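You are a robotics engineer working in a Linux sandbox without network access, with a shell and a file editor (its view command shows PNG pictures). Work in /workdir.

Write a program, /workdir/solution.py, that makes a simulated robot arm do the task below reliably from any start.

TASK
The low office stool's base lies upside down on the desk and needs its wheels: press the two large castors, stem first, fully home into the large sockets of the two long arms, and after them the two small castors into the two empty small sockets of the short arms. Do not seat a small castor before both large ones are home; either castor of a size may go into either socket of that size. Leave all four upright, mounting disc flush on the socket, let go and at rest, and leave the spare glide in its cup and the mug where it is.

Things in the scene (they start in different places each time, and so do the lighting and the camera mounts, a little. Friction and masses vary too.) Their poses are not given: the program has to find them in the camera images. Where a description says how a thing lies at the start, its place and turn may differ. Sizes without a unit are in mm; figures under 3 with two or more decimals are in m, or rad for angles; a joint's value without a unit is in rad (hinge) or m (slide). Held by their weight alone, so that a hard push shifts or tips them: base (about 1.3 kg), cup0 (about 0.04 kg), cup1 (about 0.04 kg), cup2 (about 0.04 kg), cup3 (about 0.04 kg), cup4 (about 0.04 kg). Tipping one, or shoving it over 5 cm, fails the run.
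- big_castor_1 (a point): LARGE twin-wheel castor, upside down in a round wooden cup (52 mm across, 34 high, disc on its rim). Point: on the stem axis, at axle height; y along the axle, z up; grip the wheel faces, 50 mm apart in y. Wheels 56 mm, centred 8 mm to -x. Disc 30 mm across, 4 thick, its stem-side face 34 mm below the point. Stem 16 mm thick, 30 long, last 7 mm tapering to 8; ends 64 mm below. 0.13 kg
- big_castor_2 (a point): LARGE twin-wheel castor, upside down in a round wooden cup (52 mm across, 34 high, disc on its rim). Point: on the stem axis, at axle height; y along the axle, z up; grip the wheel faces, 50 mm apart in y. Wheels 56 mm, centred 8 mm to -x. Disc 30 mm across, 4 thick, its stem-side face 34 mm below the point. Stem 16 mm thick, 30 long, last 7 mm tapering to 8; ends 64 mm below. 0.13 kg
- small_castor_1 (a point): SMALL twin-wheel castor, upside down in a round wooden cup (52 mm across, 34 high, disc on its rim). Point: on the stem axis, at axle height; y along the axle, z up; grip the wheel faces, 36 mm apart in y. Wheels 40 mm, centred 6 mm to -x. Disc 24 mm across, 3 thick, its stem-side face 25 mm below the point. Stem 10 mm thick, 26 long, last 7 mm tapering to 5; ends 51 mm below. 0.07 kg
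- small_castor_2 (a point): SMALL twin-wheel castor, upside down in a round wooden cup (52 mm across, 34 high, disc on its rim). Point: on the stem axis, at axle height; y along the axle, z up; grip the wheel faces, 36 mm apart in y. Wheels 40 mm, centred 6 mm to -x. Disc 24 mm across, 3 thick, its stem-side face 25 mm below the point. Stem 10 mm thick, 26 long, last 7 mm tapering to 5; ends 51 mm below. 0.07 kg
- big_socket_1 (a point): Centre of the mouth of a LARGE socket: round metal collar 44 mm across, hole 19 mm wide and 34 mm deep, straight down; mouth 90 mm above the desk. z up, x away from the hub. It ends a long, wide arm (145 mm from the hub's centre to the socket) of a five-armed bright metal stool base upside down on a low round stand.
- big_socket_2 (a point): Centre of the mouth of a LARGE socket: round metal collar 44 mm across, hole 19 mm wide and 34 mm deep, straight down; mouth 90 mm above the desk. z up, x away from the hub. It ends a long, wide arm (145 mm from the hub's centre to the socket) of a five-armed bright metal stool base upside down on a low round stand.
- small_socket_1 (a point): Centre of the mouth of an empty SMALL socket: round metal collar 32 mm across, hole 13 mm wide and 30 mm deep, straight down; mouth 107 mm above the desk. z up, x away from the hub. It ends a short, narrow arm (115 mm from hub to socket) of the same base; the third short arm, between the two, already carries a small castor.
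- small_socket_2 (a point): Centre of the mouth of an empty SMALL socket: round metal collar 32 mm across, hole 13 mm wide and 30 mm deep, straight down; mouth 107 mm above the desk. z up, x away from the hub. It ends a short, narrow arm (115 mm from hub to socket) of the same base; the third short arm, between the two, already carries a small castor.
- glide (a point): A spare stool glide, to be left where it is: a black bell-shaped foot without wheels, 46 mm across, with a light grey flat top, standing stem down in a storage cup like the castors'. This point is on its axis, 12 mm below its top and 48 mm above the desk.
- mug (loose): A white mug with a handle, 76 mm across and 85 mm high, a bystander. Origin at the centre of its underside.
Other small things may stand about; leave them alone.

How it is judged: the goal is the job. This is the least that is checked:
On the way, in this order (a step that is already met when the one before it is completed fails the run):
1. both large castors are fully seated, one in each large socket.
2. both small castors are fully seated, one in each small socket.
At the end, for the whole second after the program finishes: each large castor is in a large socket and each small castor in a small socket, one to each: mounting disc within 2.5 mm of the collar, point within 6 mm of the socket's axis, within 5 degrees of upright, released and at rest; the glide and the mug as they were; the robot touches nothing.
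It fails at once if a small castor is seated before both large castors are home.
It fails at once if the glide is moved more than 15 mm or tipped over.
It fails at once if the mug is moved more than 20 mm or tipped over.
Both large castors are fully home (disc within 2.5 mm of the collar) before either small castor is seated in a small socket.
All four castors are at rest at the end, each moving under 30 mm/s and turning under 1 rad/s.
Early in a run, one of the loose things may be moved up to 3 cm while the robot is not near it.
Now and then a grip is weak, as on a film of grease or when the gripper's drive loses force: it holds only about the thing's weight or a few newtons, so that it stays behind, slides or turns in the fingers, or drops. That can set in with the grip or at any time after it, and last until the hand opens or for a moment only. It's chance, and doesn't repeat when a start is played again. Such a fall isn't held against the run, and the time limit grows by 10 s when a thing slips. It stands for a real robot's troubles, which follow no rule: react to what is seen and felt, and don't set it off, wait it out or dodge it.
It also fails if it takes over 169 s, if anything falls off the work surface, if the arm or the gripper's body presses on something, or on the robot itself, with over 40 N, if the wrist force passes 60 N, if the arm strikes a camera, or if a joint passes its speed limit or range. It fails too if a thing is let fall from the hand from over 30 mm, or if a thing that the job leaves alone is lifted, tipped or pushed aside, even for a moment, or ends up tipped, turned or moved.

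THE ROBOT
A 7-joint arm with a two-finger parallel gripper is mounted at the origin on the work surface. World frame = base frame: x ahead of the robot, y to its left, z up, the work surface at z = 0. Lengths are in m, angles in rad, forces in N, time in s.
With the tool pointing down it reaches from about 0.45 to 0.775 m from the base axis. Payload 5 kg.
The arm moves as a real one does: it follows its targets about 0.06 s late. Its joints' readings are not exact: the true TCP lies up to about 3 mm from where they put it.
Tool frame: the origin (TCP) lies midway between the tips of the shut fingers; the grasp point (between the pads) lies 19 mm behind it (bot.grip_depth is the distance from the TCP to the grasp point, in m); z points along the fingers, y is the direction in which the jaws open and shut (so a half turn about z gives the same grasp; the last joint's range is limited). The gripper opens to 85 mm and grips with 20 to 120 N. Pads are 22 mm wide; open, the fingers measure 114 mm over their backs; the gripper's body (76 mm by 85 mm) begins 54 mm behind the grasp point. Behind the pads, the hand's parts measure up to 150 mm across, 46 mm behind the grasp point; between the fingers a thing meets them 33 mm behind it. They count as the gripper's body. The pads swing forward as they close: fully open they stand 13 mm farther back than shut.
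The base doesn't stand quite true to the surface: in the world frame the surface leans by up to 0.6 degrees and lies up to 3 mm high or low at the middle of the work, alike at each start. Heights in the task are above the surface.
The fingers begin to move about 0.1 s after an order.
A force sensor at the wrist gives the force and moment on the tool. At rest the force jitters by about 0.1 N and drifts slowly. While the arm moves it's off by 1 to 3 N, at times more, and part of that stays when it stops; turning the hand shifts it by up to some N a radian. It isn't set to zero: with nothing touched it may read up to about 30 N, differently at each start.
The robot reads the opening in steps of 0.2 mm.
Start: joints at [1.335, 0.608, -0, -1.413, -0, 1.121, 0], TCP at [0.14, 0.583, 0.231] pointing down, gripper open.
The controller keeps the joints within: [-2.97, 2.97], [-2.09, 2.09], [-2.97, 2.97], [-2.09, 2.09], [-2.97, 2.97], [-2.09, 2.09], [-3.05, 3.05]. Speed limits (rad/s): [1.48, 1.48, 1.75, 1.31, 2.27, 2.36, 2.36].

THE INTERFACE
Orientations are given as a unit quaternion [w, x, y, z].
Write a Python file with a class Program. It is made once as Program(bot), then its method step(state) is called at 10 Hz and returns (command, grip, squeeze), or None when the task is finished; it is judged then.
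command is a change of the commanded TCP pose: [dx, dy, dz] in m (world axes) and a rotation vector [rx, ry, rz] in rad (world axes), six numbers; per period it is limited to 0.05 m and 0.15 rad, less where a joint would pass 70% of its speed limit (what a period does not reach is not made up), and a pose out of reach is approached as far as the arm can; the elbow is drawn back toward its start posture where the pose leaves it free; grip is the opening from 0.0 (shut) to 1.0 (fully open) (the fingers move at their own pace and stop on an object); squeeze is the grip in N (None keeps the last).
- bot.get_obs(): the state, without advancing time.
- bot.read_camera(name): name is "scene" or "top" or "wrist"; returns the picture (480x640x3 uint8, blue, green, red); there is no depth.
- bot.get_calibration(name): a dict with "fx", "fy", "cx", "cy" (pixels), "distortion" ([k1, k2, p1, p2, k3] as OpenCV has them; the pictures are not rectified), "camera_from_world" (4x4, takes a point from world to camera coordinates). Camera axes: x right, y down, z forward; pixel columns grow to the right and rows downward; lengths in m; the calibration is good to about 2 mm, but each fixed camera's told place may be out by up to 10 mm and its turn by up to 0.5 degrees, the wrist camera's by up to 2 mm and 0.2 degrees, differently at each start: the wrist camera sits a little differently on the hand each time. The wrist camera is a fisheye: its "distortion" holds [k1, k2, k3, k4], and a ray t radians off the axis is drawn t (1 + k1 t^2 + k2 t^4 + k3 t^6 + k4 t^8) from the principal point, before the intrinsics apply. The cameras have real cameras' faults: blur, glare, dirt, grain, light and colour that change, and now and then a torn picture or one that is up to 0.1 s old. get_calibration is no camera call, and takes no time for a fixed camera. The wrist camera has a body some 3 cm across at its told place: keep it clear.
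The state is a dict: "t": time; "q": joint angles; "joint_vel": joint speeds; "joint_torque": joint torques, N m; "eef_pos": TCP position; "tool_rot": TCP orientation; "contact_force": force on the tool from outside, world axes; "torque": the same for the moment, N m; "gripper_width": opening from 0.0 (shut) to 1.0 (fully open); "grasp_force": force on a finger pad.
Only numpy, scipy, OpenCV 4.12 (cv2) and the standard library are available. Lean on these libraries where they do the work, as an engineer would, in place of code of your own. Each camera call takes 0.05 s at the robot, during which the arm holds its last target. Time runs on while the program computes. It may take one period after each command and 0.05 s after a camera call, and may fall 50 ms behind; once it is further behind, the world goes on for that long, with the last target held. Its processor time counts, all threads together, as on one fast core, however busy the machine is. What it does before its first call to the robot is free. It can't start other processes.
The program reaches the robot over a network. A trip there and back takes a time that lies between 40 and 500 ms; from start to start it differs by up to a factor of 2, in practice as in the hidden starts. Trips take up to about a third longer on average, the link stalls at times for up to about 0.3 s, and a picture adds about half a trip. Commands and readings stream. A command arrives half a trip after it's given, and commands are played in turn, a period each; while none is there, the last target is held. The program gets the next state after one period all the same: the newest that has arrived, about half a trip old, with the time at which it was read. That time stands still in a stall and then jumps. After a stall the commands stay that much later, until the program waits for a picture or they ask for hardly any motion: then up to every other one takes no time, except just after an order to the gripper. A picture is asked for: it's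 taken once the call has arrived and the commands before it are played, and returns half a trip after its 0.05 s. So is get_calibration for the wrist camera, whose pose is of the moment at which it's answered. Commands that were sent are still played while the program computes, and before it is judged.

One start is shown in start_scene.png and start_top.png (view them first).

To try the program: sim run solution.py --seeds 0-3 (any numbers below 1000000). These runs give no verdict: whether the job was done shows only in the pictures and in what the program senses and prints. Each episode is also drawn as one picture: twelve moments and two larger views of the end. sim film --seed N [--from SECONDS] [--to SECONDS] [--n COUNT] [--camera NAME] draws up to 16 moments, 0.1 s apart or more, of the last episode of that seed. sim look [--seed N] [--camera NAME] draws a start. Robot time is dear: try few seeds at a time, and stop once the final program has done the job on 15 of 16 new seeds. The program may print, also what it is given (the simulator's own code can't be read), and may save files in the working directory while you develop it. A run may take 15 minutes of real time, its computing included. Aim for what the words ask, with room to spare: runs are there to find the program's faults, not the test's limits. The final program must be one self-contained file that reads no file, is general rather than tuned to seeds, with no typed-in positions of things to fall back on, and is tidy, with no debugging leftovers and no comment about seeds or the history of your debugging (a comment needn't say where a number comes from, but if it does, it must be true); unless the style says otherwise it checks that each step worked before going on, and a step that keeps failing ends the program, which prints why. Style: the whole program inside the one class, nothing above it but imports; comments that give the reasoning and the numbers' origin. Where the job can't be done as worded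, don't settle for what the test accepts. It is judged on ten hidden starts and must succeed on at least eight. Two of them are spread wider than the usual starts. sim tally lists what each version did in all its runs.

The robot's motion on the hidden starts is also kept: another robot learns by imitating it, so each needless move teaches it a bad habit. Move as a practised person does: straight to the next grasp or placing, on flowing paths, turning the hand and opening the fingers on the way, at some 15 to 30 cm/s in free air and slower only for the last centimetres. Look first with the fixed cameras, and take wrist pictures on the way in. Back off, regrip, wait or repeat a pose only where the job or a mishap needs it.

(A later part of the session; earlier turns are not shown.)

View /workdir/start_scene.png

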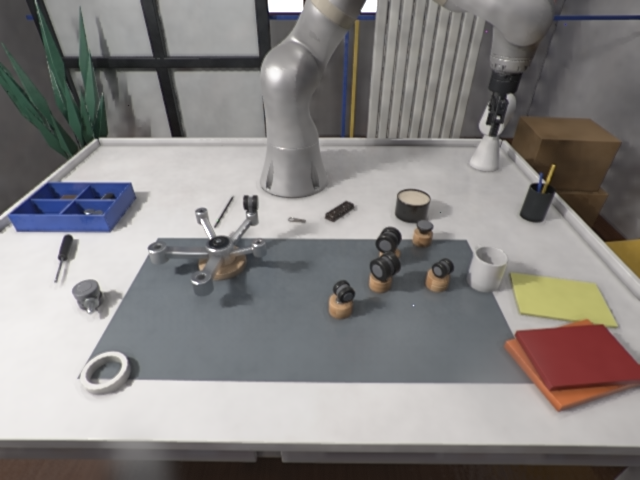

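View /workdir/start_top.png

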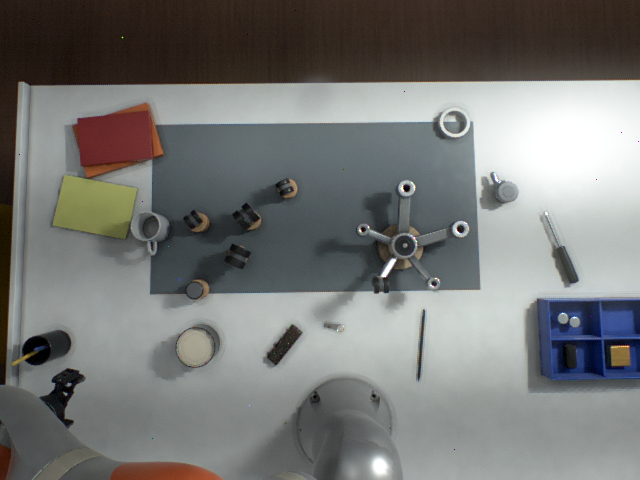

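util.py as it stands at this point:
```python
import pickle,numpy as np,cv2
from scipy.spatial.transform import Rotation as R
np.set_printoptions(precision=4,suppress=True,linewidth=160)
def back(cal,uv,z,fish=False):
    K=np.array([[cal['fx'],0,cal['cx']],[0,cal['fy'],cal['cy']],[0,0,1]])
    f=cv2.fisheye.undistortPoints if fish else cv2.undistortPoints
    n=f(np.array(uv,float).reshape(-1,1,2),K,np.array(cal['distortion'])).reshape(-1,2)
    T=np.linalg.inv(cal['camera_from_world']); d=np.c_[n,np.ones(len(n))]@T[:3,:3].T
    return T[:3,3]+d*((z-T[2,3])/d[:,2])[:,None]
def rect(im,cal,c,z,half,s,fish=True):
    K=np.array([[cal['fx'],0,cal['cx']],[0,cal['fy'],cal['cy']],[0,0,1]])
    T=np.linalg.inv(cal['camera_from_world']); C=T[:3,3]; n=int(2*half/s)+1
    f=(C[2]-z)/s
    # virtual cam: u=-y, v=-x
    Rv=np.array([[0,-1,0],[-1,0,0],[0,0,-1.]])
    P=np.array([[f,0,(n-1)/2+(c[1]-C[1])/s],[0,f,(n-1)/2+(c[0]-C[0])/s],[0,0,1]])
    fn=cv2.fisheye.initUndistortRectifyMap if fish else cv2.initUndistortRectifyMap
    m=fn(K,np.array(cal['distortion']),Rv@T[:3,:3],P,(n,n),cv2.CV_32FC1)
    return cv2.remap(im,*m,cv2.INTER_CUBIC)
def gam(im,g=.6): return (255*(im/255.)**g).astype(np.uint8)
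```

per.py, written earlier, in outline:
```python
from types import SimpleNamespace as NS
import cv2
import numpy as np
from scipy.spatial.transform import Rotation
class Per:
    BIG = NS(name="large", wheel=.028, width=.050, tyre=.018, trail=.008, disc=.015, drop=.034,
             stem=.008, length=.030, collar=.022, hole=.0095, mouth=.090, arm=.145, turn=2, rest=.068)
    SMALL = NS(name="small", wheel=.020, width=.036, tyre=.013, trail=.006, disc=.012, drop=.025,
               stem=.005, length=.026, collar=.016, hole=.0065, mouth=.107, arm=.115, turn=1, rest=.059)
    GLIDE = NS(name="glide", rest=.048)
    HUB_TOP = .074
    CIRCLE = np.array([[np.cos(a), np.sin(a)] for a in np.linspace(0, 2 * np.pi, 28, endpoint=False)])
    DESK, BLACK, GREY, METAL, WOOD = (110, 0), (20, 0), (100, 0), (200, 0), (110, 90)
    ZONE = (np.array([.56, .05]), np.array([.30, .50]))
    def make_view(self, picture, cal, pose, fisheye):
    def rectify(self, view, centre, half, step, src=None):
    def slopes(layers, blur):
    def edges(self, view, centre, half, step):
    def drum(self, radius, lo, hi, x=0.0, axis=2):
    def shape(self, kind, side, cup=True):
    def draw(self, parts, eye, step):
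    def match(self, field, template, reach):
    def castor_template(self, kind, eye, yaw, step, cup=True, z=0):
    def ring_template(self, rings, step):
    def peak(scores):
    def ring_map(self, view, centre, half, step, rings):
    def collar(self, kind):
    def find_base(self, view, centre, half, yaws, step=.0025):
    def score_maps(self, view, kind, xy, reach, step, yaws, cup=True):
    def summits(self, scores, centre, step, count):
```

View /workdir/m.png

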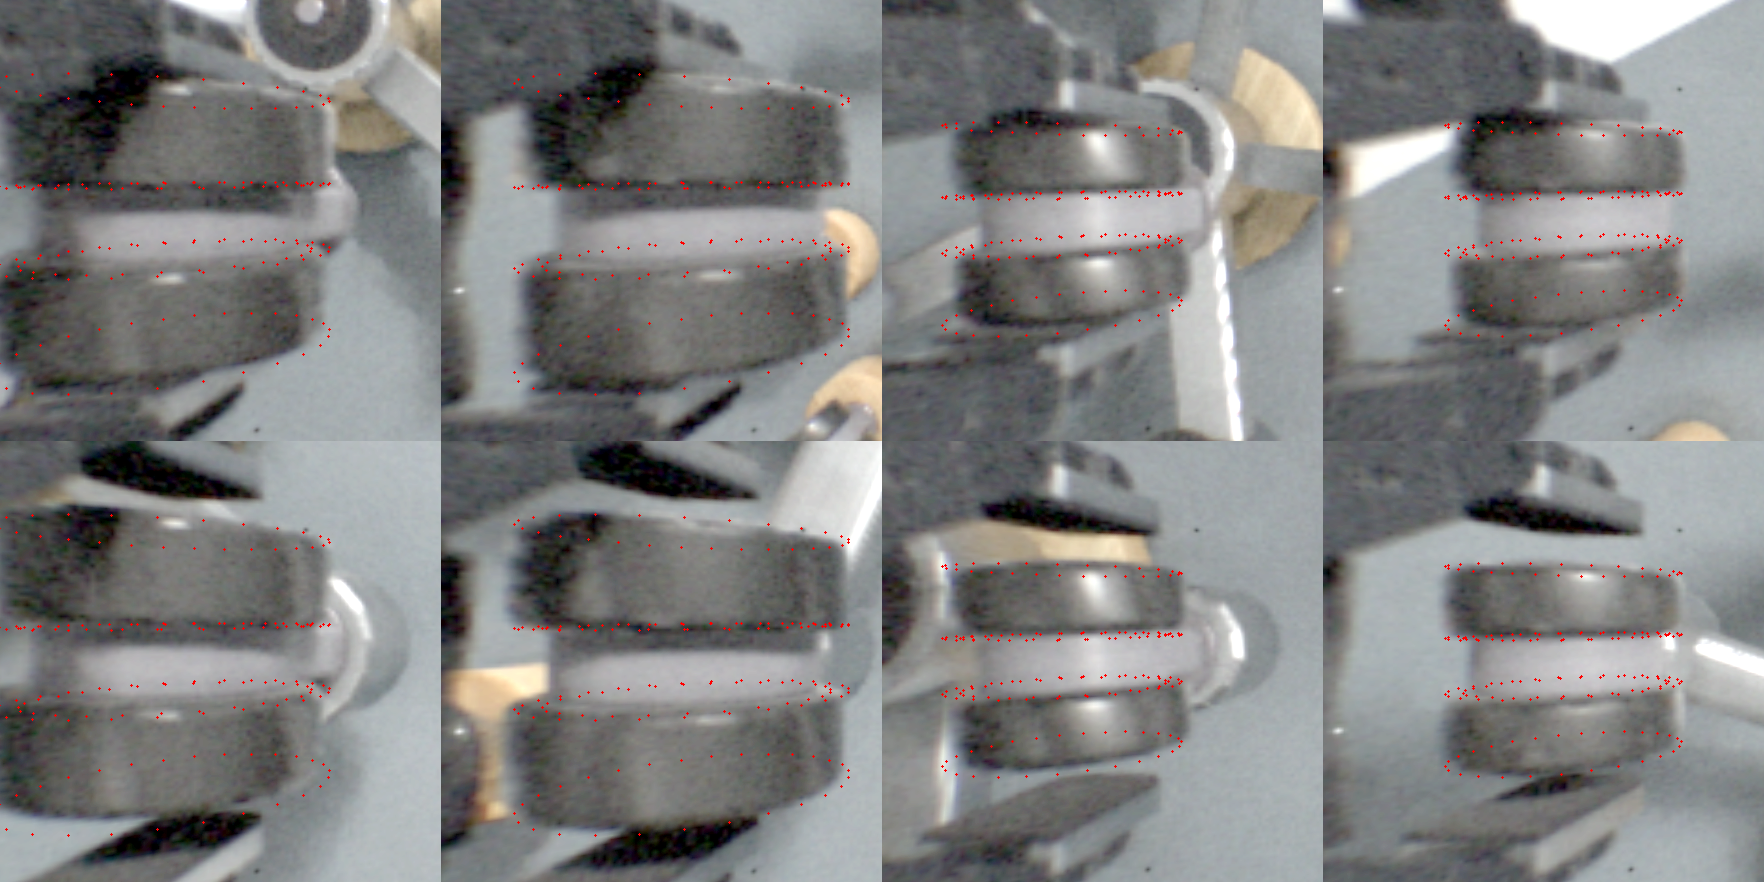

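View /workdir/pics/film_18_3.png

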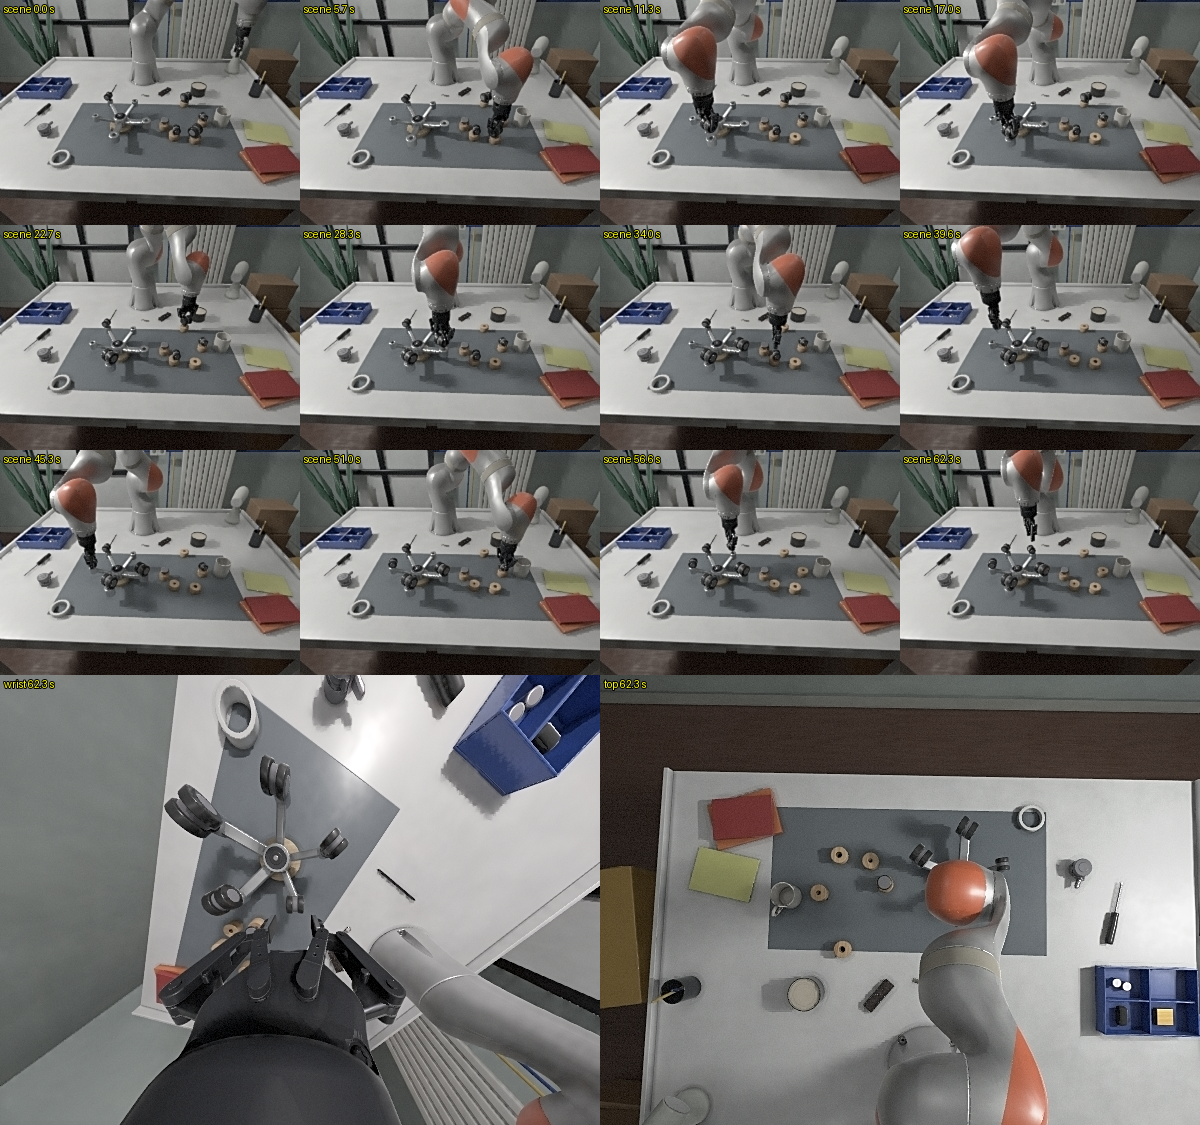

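```bash
cd /workdir; cat > t4.py <<'E'
from util import *; from per import *
cv2.setNumThreads(1)
class Q(Per):
    f=.002;hood=.87;dw=0;dt=0;grey=100;dr=0;neck=1
    def shape(self, kind, side, cup=True):
        parts = [(self.drum(.026, -kind.rest, .034 - kind.rest), self.WOOD)] if cup else []
        w=kind.width/2+self.dw; gap=kind.width/2-kind.tyre+self.dt; f=self.f; r=kind.wheel+self.dr
        if self.neck: parts.append((self.drum(kind.disc,-kind.drop,-kind.drop+.0035),(self.grey,0)))
        parts.append((self.drum(self.hood*kind.wheel,-gap,gap,-kind.trail,1),(self.grey,0)))
        wh=[(np.vstack([self.drum(r-f,s*gap,s*w,-kind.trail,1),self.drum(r,s*(gap+f),s*(w-f),-kind.trail,1)]),self.BLACK) for s in ((-1,1) if side>0 else (1,-1))]
        if abs(side)>gap: parts=parts[:-1]+[wh[0],parts[-1],wh[1]]
        else: parts+=wh
        if abs(side)>w: parts.append((self.drum(.62*kind.wheel,np.sign(side)*w,np.sign(side)*w,-kind.trail,1),(60,0)))
        return parts
P=Q()
log,pics=pickle.load(open('data/r3.pkl','rb')); _,e1=pickle.load(open('data/e1.pkl','rb'))
def V(p): return P.make_view(p[1],p[2],np.linalg.inv(p[2]['camera_from_world']),True)
C=[(P.BIG,(.6465,.2905),.77),(P.BIG,(.3505,.27),3.65),(P.SMALL,(.629,.191),4.87),(P.SMALL,(.524,.3495),2.06)]
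cases=[(V(pics[5*j]),*C[j]) for j in range(4)]+[(V(e1[i]),*C[j]) for i,j in [(0,1),(1,3),(1,0),(2,0),(3,0),(4,0),(5,2),(5,0),(4,2)]]
def ev(show=False):
    S={'large':[],'small':[]}
    for v,k,xy,y in cases:
        m=P.score_maps(v,k,np.array(xy),.006,.001,y+np.radians([-3,0,3])); i=m.max(axis=(1,2)).argmax(); s,at=P.peak(m[i]); S[k.name].append(s)
        if show: print(k.name,xy,round(s,2),at.round(2),i)
    return np.round([np.mean(x) for x in S.values()],3)
for n,vals in dict(f=[0,.001,.002,.003,.004],hood=[.7,.75,.8,.85,.9,.95],dw=[-.0015,-.001,-.0005,0,.0005],dt=[-.0015,-.001,-.0005,0,.0005,.001],dr=[-.001,-.0005,0,.0005,.001],neck=[0,1],grey=[50,70,100]).items():
    o=getattr(P,n); r=[]
    for x in vals: setattr(P,n,x); r.append(ev())
    setattr(P,n,vals[np.argmax(np.sum(r,axis=1))] if n!='grey' else o); print(n,*zip(vals,r))
ev(True)
for j,(kind,rel) in enumerate([(P.BIG,[.0056,0,-.0162]),(P.BIG,[-.0056,0,-.0162]),(P.SMALL,[.0042,0,-.017]),(P.SMALL,[-.0042,0,-.017])]):
  for i in (1,2,3,4):
    tag,im,cal,st=pics[j*5+i]
    T=np.eye(4);T[:3,:3]=R.from_quat(st['tool_rot'],scalar_first=True).as_matrix();T[:3,3]=st['eef_pos']
    v=P.make_view(im,cal,np.diag([1,-1,-1,1.])@np.linalg.inv(T)@np.linalg.inv(cal['camera_from_world']),True); c=np.array(rel)*[1,-1,-1]
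    out=[]
    for dz in np.arange(-.012,.0081,.002):
        k=NS(**{**vars(kind),'rest':c[2]+dz}); ray=c+(c-v.eye)*dz/(c-v.eye)[2]
        s,at=P.peak(P.score_maps(v,k,ray[:2],.006,.001,[0 if rel[0]>0 else np.pi],False)[0]); out.append((s,dz*1000,*((ray[:2]-c[:2])*1000+at)))
    print(j,tag,np.round(max(out),2),np.round(out[6],2))
E
python3 t4.py
```

```text
f (0, array([0.556, 0.574])) (0.001, array([0.582, 0.6  ])) (0.002, array([0.602, 0.623])) (0.003, array([0.611, 0.636])) (0.004, array([0.605, 0.632]))
hood (0.7, array([0.639, 0.637])) (0.75, array([0.648, 0.647])) (0.8, array([0.645, 0.649])) (0.85, array([0.622, 0.642])) (0.9, array([0.593, 0.627])) (0.95, array([0.578, 0.608]))
dw (-0.0015, array([0.62 , 0.597])) (-0.001, array([0.643, 0.621])) (-0.0005, array([0.653, 0.638])) (0, array([0.648, 0.647])) (0.0005, array([0.629, 0.643]))
dt (-0.0015, array([0.647, 0.608])) (-0.001, array([0.657, 0.629])) (-0.0005, array([0.657, 0.643])) (0, array([0.648, 0.647])) (0.0005, array([0.63 , 0.638])) (0.001, array([0.605, 0.616]))
dr (-0.001, array([0.679, 0.665])) (-0.0005, array([0.673, 0.658])) (0, array([0.657, 0.643])) (0.0005, array([0.634, 0.621])) (0.001, array([0.608, 0.592]))
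neck (0, array([0.676, 0.659])) (1, array([0.679, 0.665]))
grey (50, array([0.674, 0.645])) (70, array([0.676, 0.654])) (100, array([0.679, 0.665]))
large (0.6465, 0.2905) 0.68 [-0.08  0.08] 2
large (0.3505, 0.27) 0.73 [-0.11  0.49] 1
small (0.629, 0.191) 0.68 [ 0.58 -0.68] 0
small (0.524, 0.3495) 0.71 [ 0.48 -0.1 ] 1
large (0.3505, 0.27) 0.76 [0.75 0.04] 1
small (0.524, 0.3495) 0.67 [ 0.85 -0.44] 1
large (0.6465, 0.2905) 0.64 [0.53 0.12] 2
large (0.6465, 0.2905) 0.63 [-0.22  0.24] 2
large (0.6465, 0.2905) 0.64 [-0.35  0.21] 2
large (0.6465, 0.2905) 0.62 [-0.45 -0.74] 2
small (0.629, 0.191) 0.65 [ 1.14 -0.58] 0
large (0.6465, 0.2905) 0.74 [-0.97 -0.21] 2
small (0.629, 0.191) 0.62 [ 1.42 -1.29] 0
0 grasp [ 0.48 -2.   -0.97  1.26] [0.45 0.   0.4  0.72]
0 socket [ 0.55 -4.   -2.81  2.47] [ 0.51  0.   -0.38  1.77]
0 seated [ 0.48 -4.   -2.43  2.1 ] [0.43 0.   0.64 1.06]
0 released [ 0.45 -2.   -1.73 -0.87] [ 0.44  0.   -0.5  -1.15]
1 grasp [ 0.63  4.    1.67 -0.99] [ 0.6   0.   -0.66 -0.23]
1 socket [ 0.58  0.   -0.17  1.27] [ 0.58  0.   -0.17  1.27]
1 seated [ 0.57 -2.   -1.04  1.69] [ 0.57  0.   -0.13  1.44]
1 released [0.53 8.   3.83 2.22] [ 0.49  0.   -1.22  0.49]
2 grasp [ 0.58  8.    9.93 -1.77] [ 0.5   0.    1.85 -1.07]
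2 socket [ 0.65  8.    8.8  -1.97] [ 0.61  0.    1.46 -0.86]
2 seated [ 0.65  4.    4.66 -1.41] [ 0.6   0.    2.11 -1.01]
2 released [ 0.75  2.    3.06 -0.95] [ 0.73  0.    1.97 -0.75]
3 grasp [ 0.6   6.    5.61 -1.29] [ 0.57  0.    2.   -0.69]
3 socket [ 0.63  6.    4.38 -1.35] [ 0.58  0.    0.73 -0.49]
3 seated [ 0.62  4.    2.63 -1.08] [ 0.58  0.    0.29 -0.49]
3 released [ 0.64  4.    1.42 -0.22] [ 0.61  0.   -0.74  0.02]
```

```bash
cd /workdir; cat > solution.py <<'E'
from itertools import permutations
from types import SimpleNamespace as NS

import cv2
import numpy as np
from scipy import ndimage
from scipy.spatial import ConvexHull
from scipy.spatial.transform import Rotation


class Program:
    """Fits the four castors to the stool's base, the large ones first."""

    class Mishap(Exception):
        """A step went wrong in a way that another try may mend."""

    LARGE = NS(name="large", wheel=.028, width=.050, tyre=.0185, trail=.008, disc=.015, drop=.034,
               stem=.008, length=.030, rest=.068, collar=.022, hole=.0095, mouth=.090, arm=.145,
               fifths=2, above=.007)
    SMALL = NS(name="small", wheel=.020, width=.036, tyre=.013, trail=.006, disc=.012, drop=.025,
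               stem=.005, length=.026, rest=.059, collar=.016, hole=.0065, mouth=.107, arm=.115,
               fifths=1, above=.004)
    GLIDE = NS(name="glide", rest=.048)
    HUB_TOP = .074
    HUB_RINGS = [(.031, (160, 0)), (.0255, (20, 0)), (.006, (100, 0))]
    DESK, BLACK, DULL, GREY, METAL, WOOD = (110, 0), (20, 0), (60, 0), (100, 0), (200, 0), (110, 90)
    CIRCLE = np.c_[np.cos(np.arange(24) * np.pi / 12), np.sin(np.arange(24) * np.pi / 12)]
    ZONE_CENTRE, ZONE_HALF = np.array([.54, .03]), np.array([.27, .48])
    FULL_OPENING = .085
    FINGER_GAP = .007
    SQUEEZE = 20
    FAST = .27
    HEADROOM = .025
    TRIES = 4

    def __init__(self, bot):
        cv2.setNumThreads(1)
        self.bot = bot
        self.script = self.job()
        self.opening = self.FULL_OPENING
        self.held = None
        self.sink = None
        self.aim = np.zeros(2)
        self.shapes = {}

    def step(self, state):
        self.state = state
        try:
            return next(self.script), self.opening / self.FULL_OPENING, self.SQUEEZE
        except StopIteration:
            print(f"All four castors are home after {state['t']:.1f} s.")
        except self.Mishap as why:
            print(f"Stopped: {why}.")
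        return None

    def note(self, *a):
        pass

    # ---------------------------------------------------------------- the job

    def job(self):
        tool = self.tool_matrix(self.state)
        self.pose = np.r_[tool[:3, 3], np.arctan2(tool[1, 0], tool[0, 0]), 0]
        self.sent = tool[:3, 3], Rotation.from_matrix(tool[:3, :3])
        self.lens = self.bot.get_calibration("wrist")
        self.mount = np.linalg.inv(self.lens["camera_from_world"] @ tool)
        self.survey()
        for kind in (self.LARGE, self.LARGE, self.SMALL, self.SMALL):
            castor = min((c for c in self.items if c.kind is kind),
                         key=lambda c: np.linalg.norm(c.xy - self.pose[:2]))
            socket = max((s for s in self.sockets if s.kind is kind and s.castor is None),
                         key=lambda s: np.linalg.norm(self.socket_xy(s) - castor.xy))
            yield from self.fit(castor, socket)
        yield from self.move((self.pose + [0, 0, .07, 0, 0], .2))

    def fit(self, castor, socket):
        for _ in range(self.TRIES):
            try:
                yield from self.pick(castor, socket)
                yield from self.carry(socket)
                yield from self.press(socket)
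                yield from self.release(socket)
                return
            except self.Mishap as why:
                print(f"{self.state['t']:.1f} s, {castor.kind.name} castor: {why}.")
                if self.held and self.holding():
                    raise
                self.held = None
        raise self.Mishap(f"a {castor.kind.name} castor was not home after {self.TRIES} tries")

    def pick(self, castor, socket):
        kind = castor.kind
        grasp = self.plan_grasp(castor, socket)
        self.opening = max(self.opening, kind.width + 2 * self.FINGER_GAP)
        hover = grasp + [0, 0, .07, 0, 0]
        yield from self.travel(hover, opening=kind.width + 2 * self.FINGER_GAP)
        view = yield from self.look(1)
        self.refind(view, castor)
        grasp = self.plan_grasp(castor, socket)
        over = grasp + [0, 0, kind.wheel + .025, 0, 0]
        yield from self.move((over, .15), (grasp + [0, 0, .015, 0, 0], .15), (grasp, .08), guard=10)
        self.opening = 0
        for _ in range(12):
            yield from self.hold(1)
            if self.state["grasp_force"] > self.SQUEEZE / 2:
                break
        if abs(self.gap() - kind.width) > .003:
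            self.opening = kind.width + 2 * self.FINGER_GAP
            yield from self.hold(4)
            raise self.Mishap("the fingers did not shut on its wheel faces")
        into_tool = self.turn(grasp).inv()
        self.held = NS(castor=castor, width=kind.width, turn=into_tool * self.upright(castor.yaw),
                       point=into_tool.apply(np.r_[castor.xy, kind.rest] - grasp[:3]))
        self.note("grasped")

    def carry(self, socket):
        target = self.socket_xy(socket)
        way = target - self.pose[:2]
        heading = np.arctan2(way[1], way[0])
        heading = self.pose[3] + self.wrap(heading - self.pose[3])
        azimuth = np.arctan2(target[1], target[0])
        yaw = np.clip(np.clip(self.pose[3], heading - 1.1, heading + 1.1), azimuth - 2.7, azimuth + 2.7)
        for _ in range(3):
            short = self.socket_xy(socket) - .05 * self.along(yaw)
            yield from self.travel(self.tip_at(np.r_[short, socket.kind.mouth + .035], yaw))
            view = yield from self.look(2)
            if self.refind_socket(view, socket):
                self.check_grip(view)
                return
        raise self.Mishap("its socket was not to be seen")

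    def press(self, socket):
        kind = socket.kind
        target = self.socket_xy(socket) + self.upright(self.pose[3]).apply(np.r_[self.aim, 0])[:2]
        mouth = self.tip_at(np.r_[target, kind.mouth], self.pose[3])
        creep = kind.length - .004 if self.sink is None else kind.length + self.sink - .003
        rise = np.array([0, 0, 1, 0, 0])
        path = self.path((mouth + .022 * rise, .15), (mouth + .006 * rise, .07),
                         (mouth - .005 * rise, .025), (mouth - creep * rise, .05))
        path = path[path[:, 2] > mouth[2] - creep + .0007]
        zero, limit, shift, index = self.state["contact_force"], 8, np.zeros(5), 0
        while True:
            depth = mouth[2] - self.state["eef_pos"][2]
            force = self.state["contact_force"] - zero
            self.note("press", depth, force, shift)
            if force[2] > limit or depth > kind.length + .007:
                break
            if depth < -.004:
                zero = zero + .5 * force
            else:
                limit = 5
                side = np.linalg.norm(force[:2])
                shift[:2] += force[:2] / max(side, 1e-6) * np.clip((side - 1) * 1e-4, 0, .0005)
            lead = self.state["eef_pos"][2] - self.pose[2]
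            goal = self.pose.copy()
            if index < len(path):
                if lead < .008 or depth < -.012:
                    goal = path[index] + shift
                    index += 1
            elif lead < .0012:
                goal[:2] = mouth[:2] + shift[:2]
                goal[2] -= .0006
            yield self.command(goal)
        self.note("pressed", depth, force, shift)
        if depth < kind.length / 2:
            yield from self.move((mouth + .01 * rise, .1))
            raise self.Mishap("its stem missed the hole")
        if abs(depth - kind.length) < .006:
            self.sink = depth - kind.length

    def release(self, socket):
        kind, held = socket.kind, self.held
        point = self.pose[:3] + self.turn(self.pose).apply(held.point)
        yaw = (self.turn(self.pose) * held.turn).as_euler("ZYX")[0]
        self.opening, self.held = held.width + 2 * self.FINGER_GAP, None
        for _ in range(10):
            yield from self.hold(1)
            if self.gap() > held.width + .003:
                break
        view = yield from self.look(0)
        seat = np.r_[self.socket_xy(socket), kind.mouth + kind.drop]
        found = self.locate(view, kind, seat, .012, .001, [self.upright(yaw)], cup=False)
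        self.note("seated", found.score, found.xy - seat[:2])
        if found.score < .35 or np.linalg.norm(found.xy - seat[:2]) > .006:
            raise self.Mishap("it does not stand in its socket")
        held.castor.xy, held.castor.yaw, held.castor.z = seat[:2], yaw, seat[2]
        socket.castor = held.castor
        self.items.remove(held.castor)

    # ---------------------------------------------------------------- planning

    def socket_xy(self, socket):
        return self.hub + socket.kind.arm * self.along(self.base_yaw + socket.angle)

    def obstacles(self, but=None):
        cloud = [self.drum(.032, self.HUB_TOP, self.HUB_TOP) + np.r_[self.hub, 0]]
        for socket in self.sockets:
            kind, xy = socket.kind, self.socket_xy(socket)
            cloud.append(self.drum(kind.collar, kind.mouth, kind.mouth) + np.r_[xy, 0])
            cloud.append(np.linspace(np.r_[self.hub, self.HUB_TOP], np.r_[xy, kind.mouth], 10))
            if socket.castor:
                body = np.vstack([p for p, _ in self.shape(kind, 0, False)])
                cloud.append(self.upright(socket.castor.yaw).apply(body) + np.r_[xy, kind.mouth + kind.drop])
        for item in self.items:
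            if item is not but:
                body = np.vstack([p for p, _ in self.shape(item.kind, 0, True)])
                cloud.append(self.upright(item.yaw).apply(body) + np.r_[item.xy, item.kind.rest])
        return np.vstack(cloud)

    def clearance(self, pose, opening, cloud):
        x, y, z = self.turn(pose).inv().apply(cloud - pose[:3]).T
        behind = -z - self.bot.grip_depth
        backs = opening / 2 + .0145
        boxes = [(0, .011, backs, -.019), (0, .02, backs + .009, .022), (0, .02, backs + .025, .038),
                 (0, .038, .0425, .054), (self.mount[0, 3], .02, .03, .105)]
        return min(np.max([abs(x - at) - a, abs(y) - b, start - behind], axis=0).min() for at, a, b, start in boxes)

    def plan_grasp(self, castor, socket):
        kind = castor.kind
        cloud = self.obstacles(but=castor)
        pads = np.r_[castor.xy - .7 * kind.trail * self.along(castor.yaw), kind.rest + kind.above]
        depth = self.bot.grip_depth - 0 + .013 * (kind.width / self.FULL_OPENING) ** 2
        azimuth = np.arctan2(pads[1], pads[0])
        way = self.socket_xy(socket) - castor.xy
        heading = np.arctan2(way[1], way[0])
        options = []
        for yaw in azimuth + self.wrap(castor.yaw - azimuth + np.array([0, np.pi])):
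            for pitch in (0, -.2, .2, -.4, .4):
                pose = np.r_[pads, yaw, pitch]
                pose[:3] += self.turn(pose).apply([0, 0, depth])
                room = self.clearance(pose, kind.width + 2 * self.FINGER_GAP, cloud)
                cost = (abs(yaw - self.pose[3]) + .8 * max(abs(yaw - heading) - 1.1, 0) + 4 * abs(pitch)
                        + 400 * max(.004 - room, 0) + 100 * (abs(yaw - azimuth) > 2.75)
                        + 100 * (not .42 < self.reach(pose) < .805))
                options.append((cost, pose, room))
        best = min(options, key=lambda o: o[0])
        self.note("grasp", best)
        return best[1]

    def tip(self):
        kind = self.held.castor.kind
        return self.held.point + self.held.turn.apply([0, 0, -kind.drop - kind.length])

    def tip_at(self, point, yaw):
        stem = self.held.turn.apply([0, 0, -1])
        pose = np.r_[point, yaw, np.arctan2(stem[0], stem[2])]
        pose[:3] -= self.turn(pose).apply(self.tip())
        return pose

    def wrist(self, pose):
        lean = .3 * np.sin(pose[..., 4])
        return pose[..., :3] + np.stack([lean * np.cos(pose[..., 3]), lean * np.sin(pose[..., 3]),
                                         .3 * np.cos(pose[..., 4]) - .36], axis=-1)

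    def reach(self, pose):
        return np.linalg.norm(self.wrist(pose), axis=-1)

    # ---------------------------------------------------------------- moving

    @staticmethod
    def wrap(angle):
        return (angle + np.pi) % (2 * np.pi) - np.pi

    @staticmethod
    def along(yaw):
        return np.array([np.cos(yaw), np.sin(yaw)])

    @staticmethod
    def upright(yaw):
        return Rotation.from_rotvec([0, 0, yaw])

    @staticmethod
    def turn(pose):
        return Rotation.from_euler("ZYX", [pose[3], pose[4], np.pi])

    @staticmethod
    def tool_matrix(state):
        matrix = np.eye(4)
        matrix[:3, :3] = Rotation.from_quat(state["tool_rot"], scalar_first=True).as_matrix()
        matrix[:3, 3] = state["eef_pos"]
        return matrix

    def gap(self):
        return self.state["gripper_width"] * self.FULL_OPENING

    def holding(self):
        return self.gap() > self.held.width - .006

    def command(self, pose):
        position, turn = self.sent
        self.pose = np.array(pose)
        self.sent = self.pose[:3], self.turn(pose)
        return np.r_[self.sent[0] - position, (self.sent[1] * turn.inv()).as_rotvec()]

    def hold(self, periods):
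        for _ in range(periods):
            yield np.zeros(6)

    def path(self, *legs):
        poses, times = [self.pose[None]], [[0]]
        for goal, speed in legs:
            leg = np.linspace(poses[-1][-1], goal, 11)
            wrist = self.wrist(leg)
            elbow = np.arccos(np.clip((self.reach(leg) ** 2 - .42 ** 2 - .4 ** 2) / (2 * .42 * .4), -1, .97))
            twist = leg[:, 3] - np.arctan2(wrist[:, 1], wrist[:, 0])
            rates = np.c_[elbow / .75, leg[:, 3] / 1.3, twist / 1.3, leg[:, 4] / .6]
            times.append(np.maximum(np.linalg.norm(np.diff(leg[:, :3], axis=0), axis=1) / speed,
                                    abs(np.diff(rates, axis=0)).max(axis=1)) + 1e-6)
            poses.append(leg[1:])
        times = np.cumsum(np.concatenate(times))
        count = int(np.ceil(times[-1] / .1))
        ticks = np.arange(-3, count + 5) * times[-1] / count
        return np.array([np.convolve(np.interp(ticks, times, column), np.array([1, 2, 3, 2, 1]) / 9, "valid")
                         for column in np.vstack(poses).T]).T

    def move(self, *legs, guard=20, opening=None):
        zero = self.state["contact_force"]
        path = self.path(*legs)
        for index, pose in enumerate(path):
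            if self.held and not self.holding():
                raise self.Mishap("it slipped out of the fingers")
            if np.linalg.norm(self.state["contact_force"] - zero) > guard:
                yield self.command(path[max(index - 4, 0)])
                raise self.Mishap("the hand ran into something")
            if opening and index >= len(path) // 2:
                self.opening = opening
            yield self.command(pose)

    def travel(self, goal, opening=None):
        share = np.linspace(0, 1, 17)
        route = np.linspace(self.pose, goal, len(share))
        lowest = self.tip() if self.held else np.zeros(3)
        hang = np.array([self.turn(pose).apply(lowest) for pose in route])
        cloud = self.obstacles(but=self.held and self.held.castor)
        wrist = self.wrist(route)
        radius = np.linalg.norm(wrist[:, :2], axis=1, keepdims=True)
        least = min(.43, radius[0, 0], radius[-1, 0])
        route[:, :2] += wrist[:, :2] * np.maximum(least / radius - 1, 0)
        near = np.linalg.norm((route[:, :3] + hang)[:, None, :2] - cloud[:, :2], axis=2) < .06
        need = np.where(near, cloud[:, 2], .06).max(axis=1) + self.HEADROOM - hang[:, 2]
        floor = np.c_[share, np.maximum(need, route[:, 2])]
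        outline = np.vstack([floor, [[0, -1], [1, -1]]])
        ridge = floor[sorted(i for i in ConvexHull(outline).vertices if i < len(floor))]
        route[:, 2] = np.interp(share, *ridge.T)
        yield from self.move((route[0], .2), *((pose, self.FAST) for pose in route[1:]), opening=opening)

    # ---------------------------------------------------------------- looking

    def look(self, settle):
        yield from self.hold(settle)
        picture = self.bot.read_camera("wrist")
        self.state = self.bot.get_obs()
        tool = self.tool_matrix(self.state)
        turn = Rotation.from_matrix(tool[:3, :3])
        if settle and (np.linalg.norm(tool[:3, 3] - self.sent[0]) > .0015 or (turn * self.sent[1].inv()).magnitude() > .01):
            self.note("resync", tool[:3, 3] - self.sent[0])
            self.sent = tool[:3, 3], turn
        return self.make_view(picture, self.lens, tool @ self.mount, cv2.fisheye)

    def fixed_view(self, name):
        lens = self.bot.get_calibration(name)
        return self.make_view(self.bot.read_camera(name), lens, np.linalg.inv(lens["camera_from_world"]), cv2)

    def survey(self):
        for _ in range(3):
            top, scene = self.fixed_view("top"), self.fixed_view("scene")
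            if self.find_base(top, scene) and self.find_items(top, scene):
                return
        raise self.Mishap("the base and its four castors were not all found")

    def find_base(self, top, scene):
        step, yaws = .003, np.radians(np.arange(0, 360, 2))
        self.sockets = [NS(kind=kind, angle=side * kind.fifths * 2 * np.pi / 5, castor=None)
                        for kind in (self.LARGE, self.SMALL) for side in (-1, 1)]
        half = self.ZONE_HALF - .1
        above, aside = (self.base_scores(view, self.ZONE_CENTRE, half, step, yaws) for view in (top, scene))
        both = above + np.array([cv2.dilate(scores, np.ones((21, 21))) for scores in aside]) / 2
        best = both.max(axis=(1, 2)).argmax()
        score, at = self.peak(both[best])
        self.hub, self.base_yaw, self.base_checked = self.ZONE_CENTRE + at * step, yaws[best], False
        _, at = self.peak(self.base_scores(scene, self.hub, .033, step, yaws[best:best + 1])[0])
        scene.eye = scene.eye - np.r_[at * step, 0]
        fitted = NS(kind=self.SMALL, angle=0, castor=None)
        seat = np.r_[self.socket_xy(fitted), self.SMALL.mouth + self.SMALL.drop]
        fitted.castor = self.locate(top, self.SMALL, seat, .004, .002, self.yaws(12), cup=False)
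        self.sockets.append(fitted)
        self.note("base", score, self.hub, self.base_yaw, at)
        return score > .5

    def find_items(self, top, scene):
        step, kinds = .003, (self.LARGE, self.SMALL, self.GLIDE)
        wheels = np.vstack([self.scores(top, kind, np.r_[self.ZONE_CENTRE, kind.rest], self.ZONE_HALF, step,
                                        self.yaws(1 if kind is self.GLIDE else 12)[:6], kind is self.GLIDE)
                            for kind in kinds]).max(axis=0)
        warmth = self.rectify(scene, np.r_[self.ZONE_CENTRE, .02], self.ZONE_HALF, step)[..., 1]
        cups = cv2.GaussianBlur(warmth, (0, 0), .012 / step) - cv2.GaussianBlur(warmth, (0, 0), .03 / step)
        taken = [self.socket_xy(socket) for socket in self.sockets]
        spots = []
        for xy in self.summits(wheels, step) + self.summits(cups, step):
            if (np.linalg.norm(xy - self.hub) > .12 and np.linalg.norm(xy - taken[-1]) > .04
                    and all(np.linalg.norm(xy - other) > .018 for other in spots)):
                spots.append(xy)
        fits = {kind.name: [] for kind in kinds}
        for xy in spots:
            for kind in kinds:
                turns = self.yaws(1 if kind is self.GLIDE else 12)
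                above, aside = (self.scores(view, kind, np.r_[xy, kind.rest], .024, step, turns) for view in (top, scene))
                both = (above + ndimage.maximum_filter(aside, (1, 3, 3))) / 2
                fits[kind.name].append(self.best_fit(both, kind, xy, step, turns))
                if kind is self.SMALL and max(fits["large"][-1].score, fits["small"][-1].score) < 0:
                    break
        large, small, glide = (sorted(fits[kind.name], key=lambda f: -f.score)[:6] for kind in kinds)
        sets = [a + b + (c,) for a in permutations(large, 2) for b in permutations(small, 2) for c in glide
                if a[0].score >= a[1].score and b[0].score >= b[1].score]
        sets.sort(key=lambda items: -sum(item.score for item in items))
        self.items = next((list(items) for items in sets
                           if all(np.linalg.norm(a.xy - b.xy) > .05 for a, b in permutations(items, 2))), [])
        self.note("items", self.items)
        return self.items and min(item.score for item in self.items[:4]) > .3

    def refind(self, view, castor):
        kind = castor.kind
        found = self.locate(view, kind, np.r_[castor.xy, kind.rest], .05, .002, self.yaws(20))
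        rough = found.score
        found = self.refine(view, kind, found.xy, found.yaw)
        self.note("refind", rough, found.score, found.xy - castor.xy, self.wrap(found.yaw - castor.yaw),
                  self.refine(view, kind, found.xy - 2 * kind.trail * self.along(found.yaw), found.yaw + np.pi).score)
        if found.score < .42:
            raise self.Mishap("it is not where it was seen")
        castor.xy, castor.yaw = found.xy, found.yaw
        for item in self.items:
            if item is not castor and np.linalg.norm(item.xy - castor.xy) < .16:
                other = self.locate(view, item.kind, np.r_[item.xy, item.kind.rest], .04, .002, [self.upright(item.yaw)])
                self.note("other", item.kind.name, other.score, other.xy - item.xy)
                if other.score > .5:
                    item.xy = other.xy

    def refine(self, view, kind, xy, yaw):
        offsets = np.radians([-12, -6, 0, 6, 12])
        turns = [self.upright(yaw + offset) for offset in offsets]
        scores = self.scores(view, kind, np.r_[xy, kind.rest], .006, .001, turns)
        found = self.best_fit(scores, kind, xy, .001, turns)
        found.yaw = yaw + self.peak(scores.max(axis=(1, 2))[None])[1][0] * (offsets[1] - offsets[0])
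        return found

    def refind_socket(self, view, socket):
        kind = socket.kind
        if not self.base_checked:
            yaws = self.base_yaw + np.radians(np.arange(-15, 16, 1))
            scores = self.base_scores(view, self.hub, .055, .002, yaws)
            best = scores.max(axis=(1, 2)).argmax()
            score, at = self.peak(scores[best])
            self.note("rebase", score, at * .002, yaws[best] - self.base_yaw)
            if score > .25:
                self.hub, self.base_yaw = self.hub + at * .002, yaws[best]
        score, at = self.peak(self.ring_scores(view, np.r_[self.socket_xy(socket), kind.mouth], .015, .001, self.collar(kind)))
        self.note("ring", score, at)
        self.base_checked = score > .5
        if self.base_checked:
            self.hub = self.hub + at * .001
        return self.base_checked

    def check_grip(self, view):
        held, turn = self.held, self.turn(self.pose)
        point = self.pose[:3] + turn.apply(held.point)
        found = self.locate(view, held.castor.kind, point, .016, .001, [turn * held.turn], cup=False)
        self.note("inhand", found.score, self.upright(-self.pose[3]).apply(np.r_[found.xy - point[:2], 0])[:2])

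    # ---------------------------------------------------------------- matching

    def make_view(self, picture, lens, pose, model):
        picture = picture.astype(np.float32)
        blue, _, red = cv2.split(cv2.GaussianBlur(picture, (0, 0), 1))
        grey = cv2.transform(picture, np.full((1, 3), 1 / 3))
        layers = cv2.merge([cv2.log(grey + 15), (red - blue) / (red + blue + 20)])
        matrix = np.array([[lens["fx"], 0, lens["cx"]], [0, lens["fy"], lens["cy"]], [0, 0, 1]])
        return NS(layers=layers, matrix=matrix, distortion=np.asarray(lens["distortion"]),
                  turn=pose[:3, :3], eye=pose[:3, 3], model=model)

    def rectify(self, view, centre, half, step):
        count = np.round(np.broadcast_to(half, 2) / step).astype(int)
        focal = (view.eye[2] - centre[2]) / step
        u, v = (view.eye[:2] - centre[:2]) / step + count
        plane = np.array([[focal, 0, -u], [0, focal, -v], [0, 0, -1]])
        maps = view.model.initUndistortRectifyMap(view.matrix, view.distortion, view.turn, plane,
                                                  tuple(2 * count + 1), cv2.CV_32FC1)
        return cv2.remap(view.layers, *maps, cv2.INTER_LINEAR, borderMode=cv2.BORDER_REPLICATE)

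    @staticmethod
    def slopes(layers):
        layers = cv2.GaussianBlur(layers, (0, 0), .7)
        return cv2.Sobel(layers, -1, 1, 0, scale=1 / 8), cv2.Sobel(layers, -1, 0, 1, scale=1 / 8)

    def edges(self, view, centre, half, step):
        du, dv = self.slopes(self.rectify(view, centre, half, step))
        size = np.sqrt(du ** 2 + dv ** 2 + np.float32([.07, .035]) ** 2)
        return np.dstack([du / size, dv / size])

    def drum(self, radius, low, high, x=0, axis=2):
        ring = self.CIRCLE * radius + [x, 0]
        return np.vstack([np.insert(ring, axis, end, axis=1) for end in (low, high)])

    def shape(self, kind, side, cup):
        if kind is self.GLIDE:
            side = 0
        else:
            face, inner = kind.width / 2, kind.width / 2 - kind.tyre
            side = np.sign(side) * (int(abs(side) > inner) + int(abs(side) > face))
        key = kind.name, side, cup
        if key in self.shapes:
            return self.shapes[key]
        parts = [(self.drum(.026, -kind.rest, .034 - kind.rest), self.WOOD)] if cup else []
        if kind is self.GLIDE:
            parts += [(np.vstack([self.drum(.012, -.014, -.014), self.drum(.023, .004, .011)]), self.BLACK),
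                      (self.drum(.021, .012, .012), self.GREY)]
        else:
            def roll(radius, low, high):
                return self.drum(radius, low, high, -kind.trail, axis=1)

            radius, fillet = kind.wheel - .0007, .003
            far, near = ((np.vstack([roll(radius - fillet, s * inner, s * face),
                                     roll(radius, s * (inner + fillet), s * (face - fillet))]), self.BLACK)
                         for s in ((-1, 1) if side > 0 else (1, -1)))
            hood = roll(.78 * kind.wheel, -inner, inner), self.GREY
            parts.append((self.drum(kind.disc, -kind.drop, .0035 - kind.drop), self.GREY))
            parts += [far, hood, near] if side else [hood, far, near]
            if abs(side) == 2:
                parts.append((roll(.62 * kind.wheel, side / 2 * face, side / 2 * face), self.DULL))
        self.shapes[key] = parts
        return parts

    def draw(self, parts, eye, step, turn=np.eye(3)):
        points = np.vstack([p for p, _ in parts]) @ turn.T
        flat = (eye[:2] + (points[:, :2] - eye[:2]) * eye[2] / (eye[2] - points[:, 2:])) / step
        corner = np.floor(flat.min(axis=0)).astype(int) - 3
        size = np.ceil(flat.max(axis=0)).astype(int) + 4 - corner
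        canvas = np.zeros((4 * size[1], 4 * size[0], 2), np.uint8)
        canvas[..., 0] = self.DESK[0]
        fine = np.round(((flat - corner) * 4 + 1.5) * 16).astype(np.int32)
        start = 0
        for part, colour in parts:
            cv2.fillConvexPoly(canvas, cv2.convexHull(fine[start:start + len(part)]), colour, shift=4)
            start += len(part)
        du, dv = self.slopes(cv2.resize(canvas, tuple(size), interpolation=cv2.INTER_AREA).astype(np.float32))
        return np.dstack([du, dv]) / cv2.magnitude(du, dv).sum(), corner

    def match(self, view, centre, reach, step, drawings):
        reach = np.round(np.broadcast_to(reach, 2) / step).astype(int)
        margin = max(max(-corner.min(), (corner + d.shape[1::-1]).max()) for d, corner in drawings)
        field = self.edges(view, centre, (reach + margin) * step, step)
        scores = []
        for drawing, corner in drawings:
            (u, v), (w, h) = margin + corner, drawing.shape[1::-1] + 2 * reach
            scores.append(cv2.matchTemplate(field[v:v + h, u:u + w], drawing, cv2.TM_CCORR))
        return np.array(scores)

    def yaws(self, count):
        return [self.upright(2 * np.pi * i / count) for i in range(count)]

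    def scores(self, view, kind, centre, reach, step, turns, cup=True):
        eye = view.eye - centre
        return self.match(view, centre, reach, step, [self.draw(self.shape(kind, eye @ m[:, 1], cup), eye, step, m)
                                                      for m in (turn.as_matrix() for turn in turns)])

    def best_fit(self, scores, kind, xy, step, turns):
        best = scores.max(axis=(1, 2)).argmax()
        score, at = self.peak(scores[best])
        return NS(kind=kind, score=score, xy=xy + at * step, yaw=turns[best].as_rotvec()[2])

    def locate(self, view, kind, centre, reach, step, turns, cup=True):
        return self.best_fit(self.scores(view, kind, centre, reach, step, turns, cup), kind, centre[:2], step, turns)

    def collar(self, kind):
        return [(kind.collar - .001, self.METAL), (kind.hole, self.BLACK)]

    def ring_scores(self, view, centre, reach, step, rings):
        drawing = self.draw([(self.drum(radius, 0, 0), colour) for radius, colour in rings], np.array([0, 0, 1]), step)
        return self.match(view, centre, reach, step, [drawing])[0]

    def base_scores(self, view, hub, reach, step, yaws):
        border = int(self.LARGE.arm / step) + 2
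        reach = np.round(np.broadcast_to(reach, 2) / step) * step
        middle = self.ring_scores(view, np.r_[hub, self.HUB_TOP], reach, step, self.HUB_RINGS)
        height, width = middle.shape
        total = np.repeat(middle[None], len(yaws), axis=0)
        for kind in (self.LARGE, self.SMALL):
            rings = self.ring_scores(view, np.r_[hub, kind.mouth], reach + border * step, step, self.collar(kind))
            rings = cv2.GaussianBlur(rings, (0, 0), .7)
            for socket in self.sockets:
                if socket.kind is kind and socket.castor is None:
                    corners = np.round(border + kind.arm / step * self.along(yaws + socket.angle).T).astype(int)
                    for layer, (u, v) in zip(total, corners):
                        layer += rings[v:v + height, u:u + width]
        return total / (1 + sum(socket.castor is None for socket in self.sockets))

    @staticmethod
    def peak(scores):
        _, best, _, (u, v) = cv2.minMaxLoc(scores)
        at = np.array([u, v], float)
        for axis, (line, i) in enumerate(((scores[v], u), (scores[:, u], v))):
            if 0 < i < len(line) - 1:
                a, b, c = line[i - 1:i + 2]
                at[axis] += (a - c) / 2 / min(a - 2 * b + c, -1e-9)
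        return best, at - (np.array(scores.shape[::-1]) - 1) / 2

    def summits(self, scores, step):
        v, u = np.nonzero(scores == ndimage.maximum_filter(scores, int(.06 / step)))
        best = np.argsort(-scores[v, u])[:9]
        return list(self.ZONE_CENTRE + (np.c_[u, v][best] - (np.array(scores.shape[::-1]) - 1) / 2) * step)
E
cat > t5.py <<'E'
from util import *; import time,sys,glob
from solution import Program
class Bot:
    grip_depth=.0187
    def __init__(s,d): s.d=d
    def read_camera(s,c): return s.d[c]
    def get_calibration(s,c): return s.d[c+'_cal']
for f in sorted(glob.glob('data/s*.pkl'),key=lambda f:int(f[6:-4])):
    d=pickle.load(open(f,'rb')); P=Program(Bot(d)); P.state=d['st']; N=[]; P.note=lambda *a:N.append(a)
    t=time.process_time(); next(P.script); t=time.process_time()-t
    print(f,f'{t:.2f}s base {N[0][1]:.2f}',[(i.kind.name[0],round(i.score,2),round(np.degrees(i.yaw))%360) for i in P.items],end=' ')
    for k in (P.LARGE,P.SMALL):
        for c in [c for c in P.items if c.kind is k]:
            P.plan_grasp(c,P.sockets[0]); print(f'{N[-1][1][2]*1000:.0f}/{N[-1][1][1][4]:.1f}',end=' ')
        for c,s in zip([c for c in P.items if c.kind is k],[s for s in P.sockets if s.kind is k]): s.castor=c; P.items.remove(c)
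    print()
E
python3 t5.py
```

```text
data/s0.pkl 0.87s base 0.89 [('l', 0.6, 90), ('l', 0.54, 60), ('s', 0.48, 180), ('s', 0.44, 300), ('g', 0.4, 0)] 14/0.0 12/0.0 39/0.0 25/0.0 
data/s1.pkl 0.70s base 0.99 [('l', 0.6, 90), ('l', 0.52, 180), ('s', 0.59, 150), ('s', 0.59, 0), ('g', 0.45, 0)] 16/0.0 39/0.0 53/0.0 35/0.0 
data/s2.pkl 0.81s base 0.89 [('l', 0.59, 150), ('l', 0.56, 210), ('s', 0.63, 30), ('s', 0.61, 60), ('g', 0.51, 0)] 29/0.0 12/0.0 28/0.0 30/0.0 
data/s3.pkl 0.94s base 0.94 [('l', 0.66, 210), ('l', 0.57, 60), ('s', 0.68, 270), ('s', 0.66, 120), ('g', 0.55, 0)] 97/0.0 36/0.0 18/0.0 87/0.0 
data/s4.pkl 0.75s base 0.86 [('l', 0.6, 270), ('l', 0.5, 0), ('s', 0.59, 60), ('s', 0.55, 90), ('g', 0.51, 0)] 26/0.0 34/0.0 27/0.0 49/0.0 
data/s5.pkl 0.88s base 0.97 [('l', 0.63, 90), ('l', 0.53, 270), ('s', 0.65, 240), ('s', 0.61, 300), ('g', 0.35, 0)] 10/0.0 10/0.0 105/0.0 94/0.0 
data/s6.pkl 0.76s base 0.77 [('l', 0.63, 330), ('l', 0.58, 180), ('s', 0.68, 300), ('s', 0.63, 120), ('g', 0.59, 0)] 61/0.0 36/0.0 32/0.0 39/0.0 
data/s7.pkl 0.99s base 0.95 [('l', 0.7, 270), ('l', 0.55, 0), ('s', 0.74, 150), ('s', 0.6, 180), ('g', 0.61, 0)] 49/0.0 31/0.0 101/0.0 31/0.0 
data/s8.pkl 0.87s base 0.87 [('l', 0.61, 240), ('l', 0.61, 30), ('s', 0.65, 150), ('s', 0.63, 180), ('g', 0.59, 0)] 32/0.0 19/0.0 55/0.0 65/0.0 
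data/s9.pkl 0.95s base 0.88 [('l', 0.56, 210), ('l', 0.49, 120), ('s', 0.63, 180), ('s', 0.62, 60), ('g', 0.52, 0)] 36/0.0 22/0.0 73/0.0 65/0.0 
data/s10.pkl 0.82s base 0.79 [('l', 0.68, 60), ('l', 0.56, 30), ('s', 0.63, 120), ('s', 0.6, 270), ('g', 0.6, 0)] 32/0.0 33/0.0 34/0.0 28/0.0 
data/s11.pkl 0.80s base 0.87 [('l', 0.64, 240), ('l', 0.47, 180), ('s', 0.68, 270), ('s', 0.66, 240), ('g', 0.52, 0)] 36/0.0 45/0.0 11/0.0 44/0.0 
data/s12.pkl 1.16s base 0.88 [('l', 0.57, 120), ('l', 0.53, 210), ('s', 0.6, 240), ('s', 0.52, 240), ('g', 0.53, 0)] 15/0.0 17/0.0 54/0.0 89/0.0 
data/s13.pkl 0.91s base 0.93 [('l', 0.64, 240), ('l', 0.57, 0), ('s', 0.68, 180), ('s', 0.57, 60), ('g', 0.58, 0)] 25/0.0 25/0.0 56/0.0 29/0.0 
data/s14.pkl 0.86s base 0.92 [('l', 0.64, 180), ('l', 0.57, 120), ('s', 0.66, 120), ('s', 0.65, 240), ('g', 0.55, 0)] 47/0.0 29/0.0 57/0.0 101/0.0 
data/s15.pkl 0.88s base 0.98 [('l', 0.64, 300), ('l', 0.58, 270), ('s', 0.68, 180), ('s', 0.68, 150), ('g', 0.58, 0)] 62/0.0 8/0.0 51/0.0 23/0.0
```

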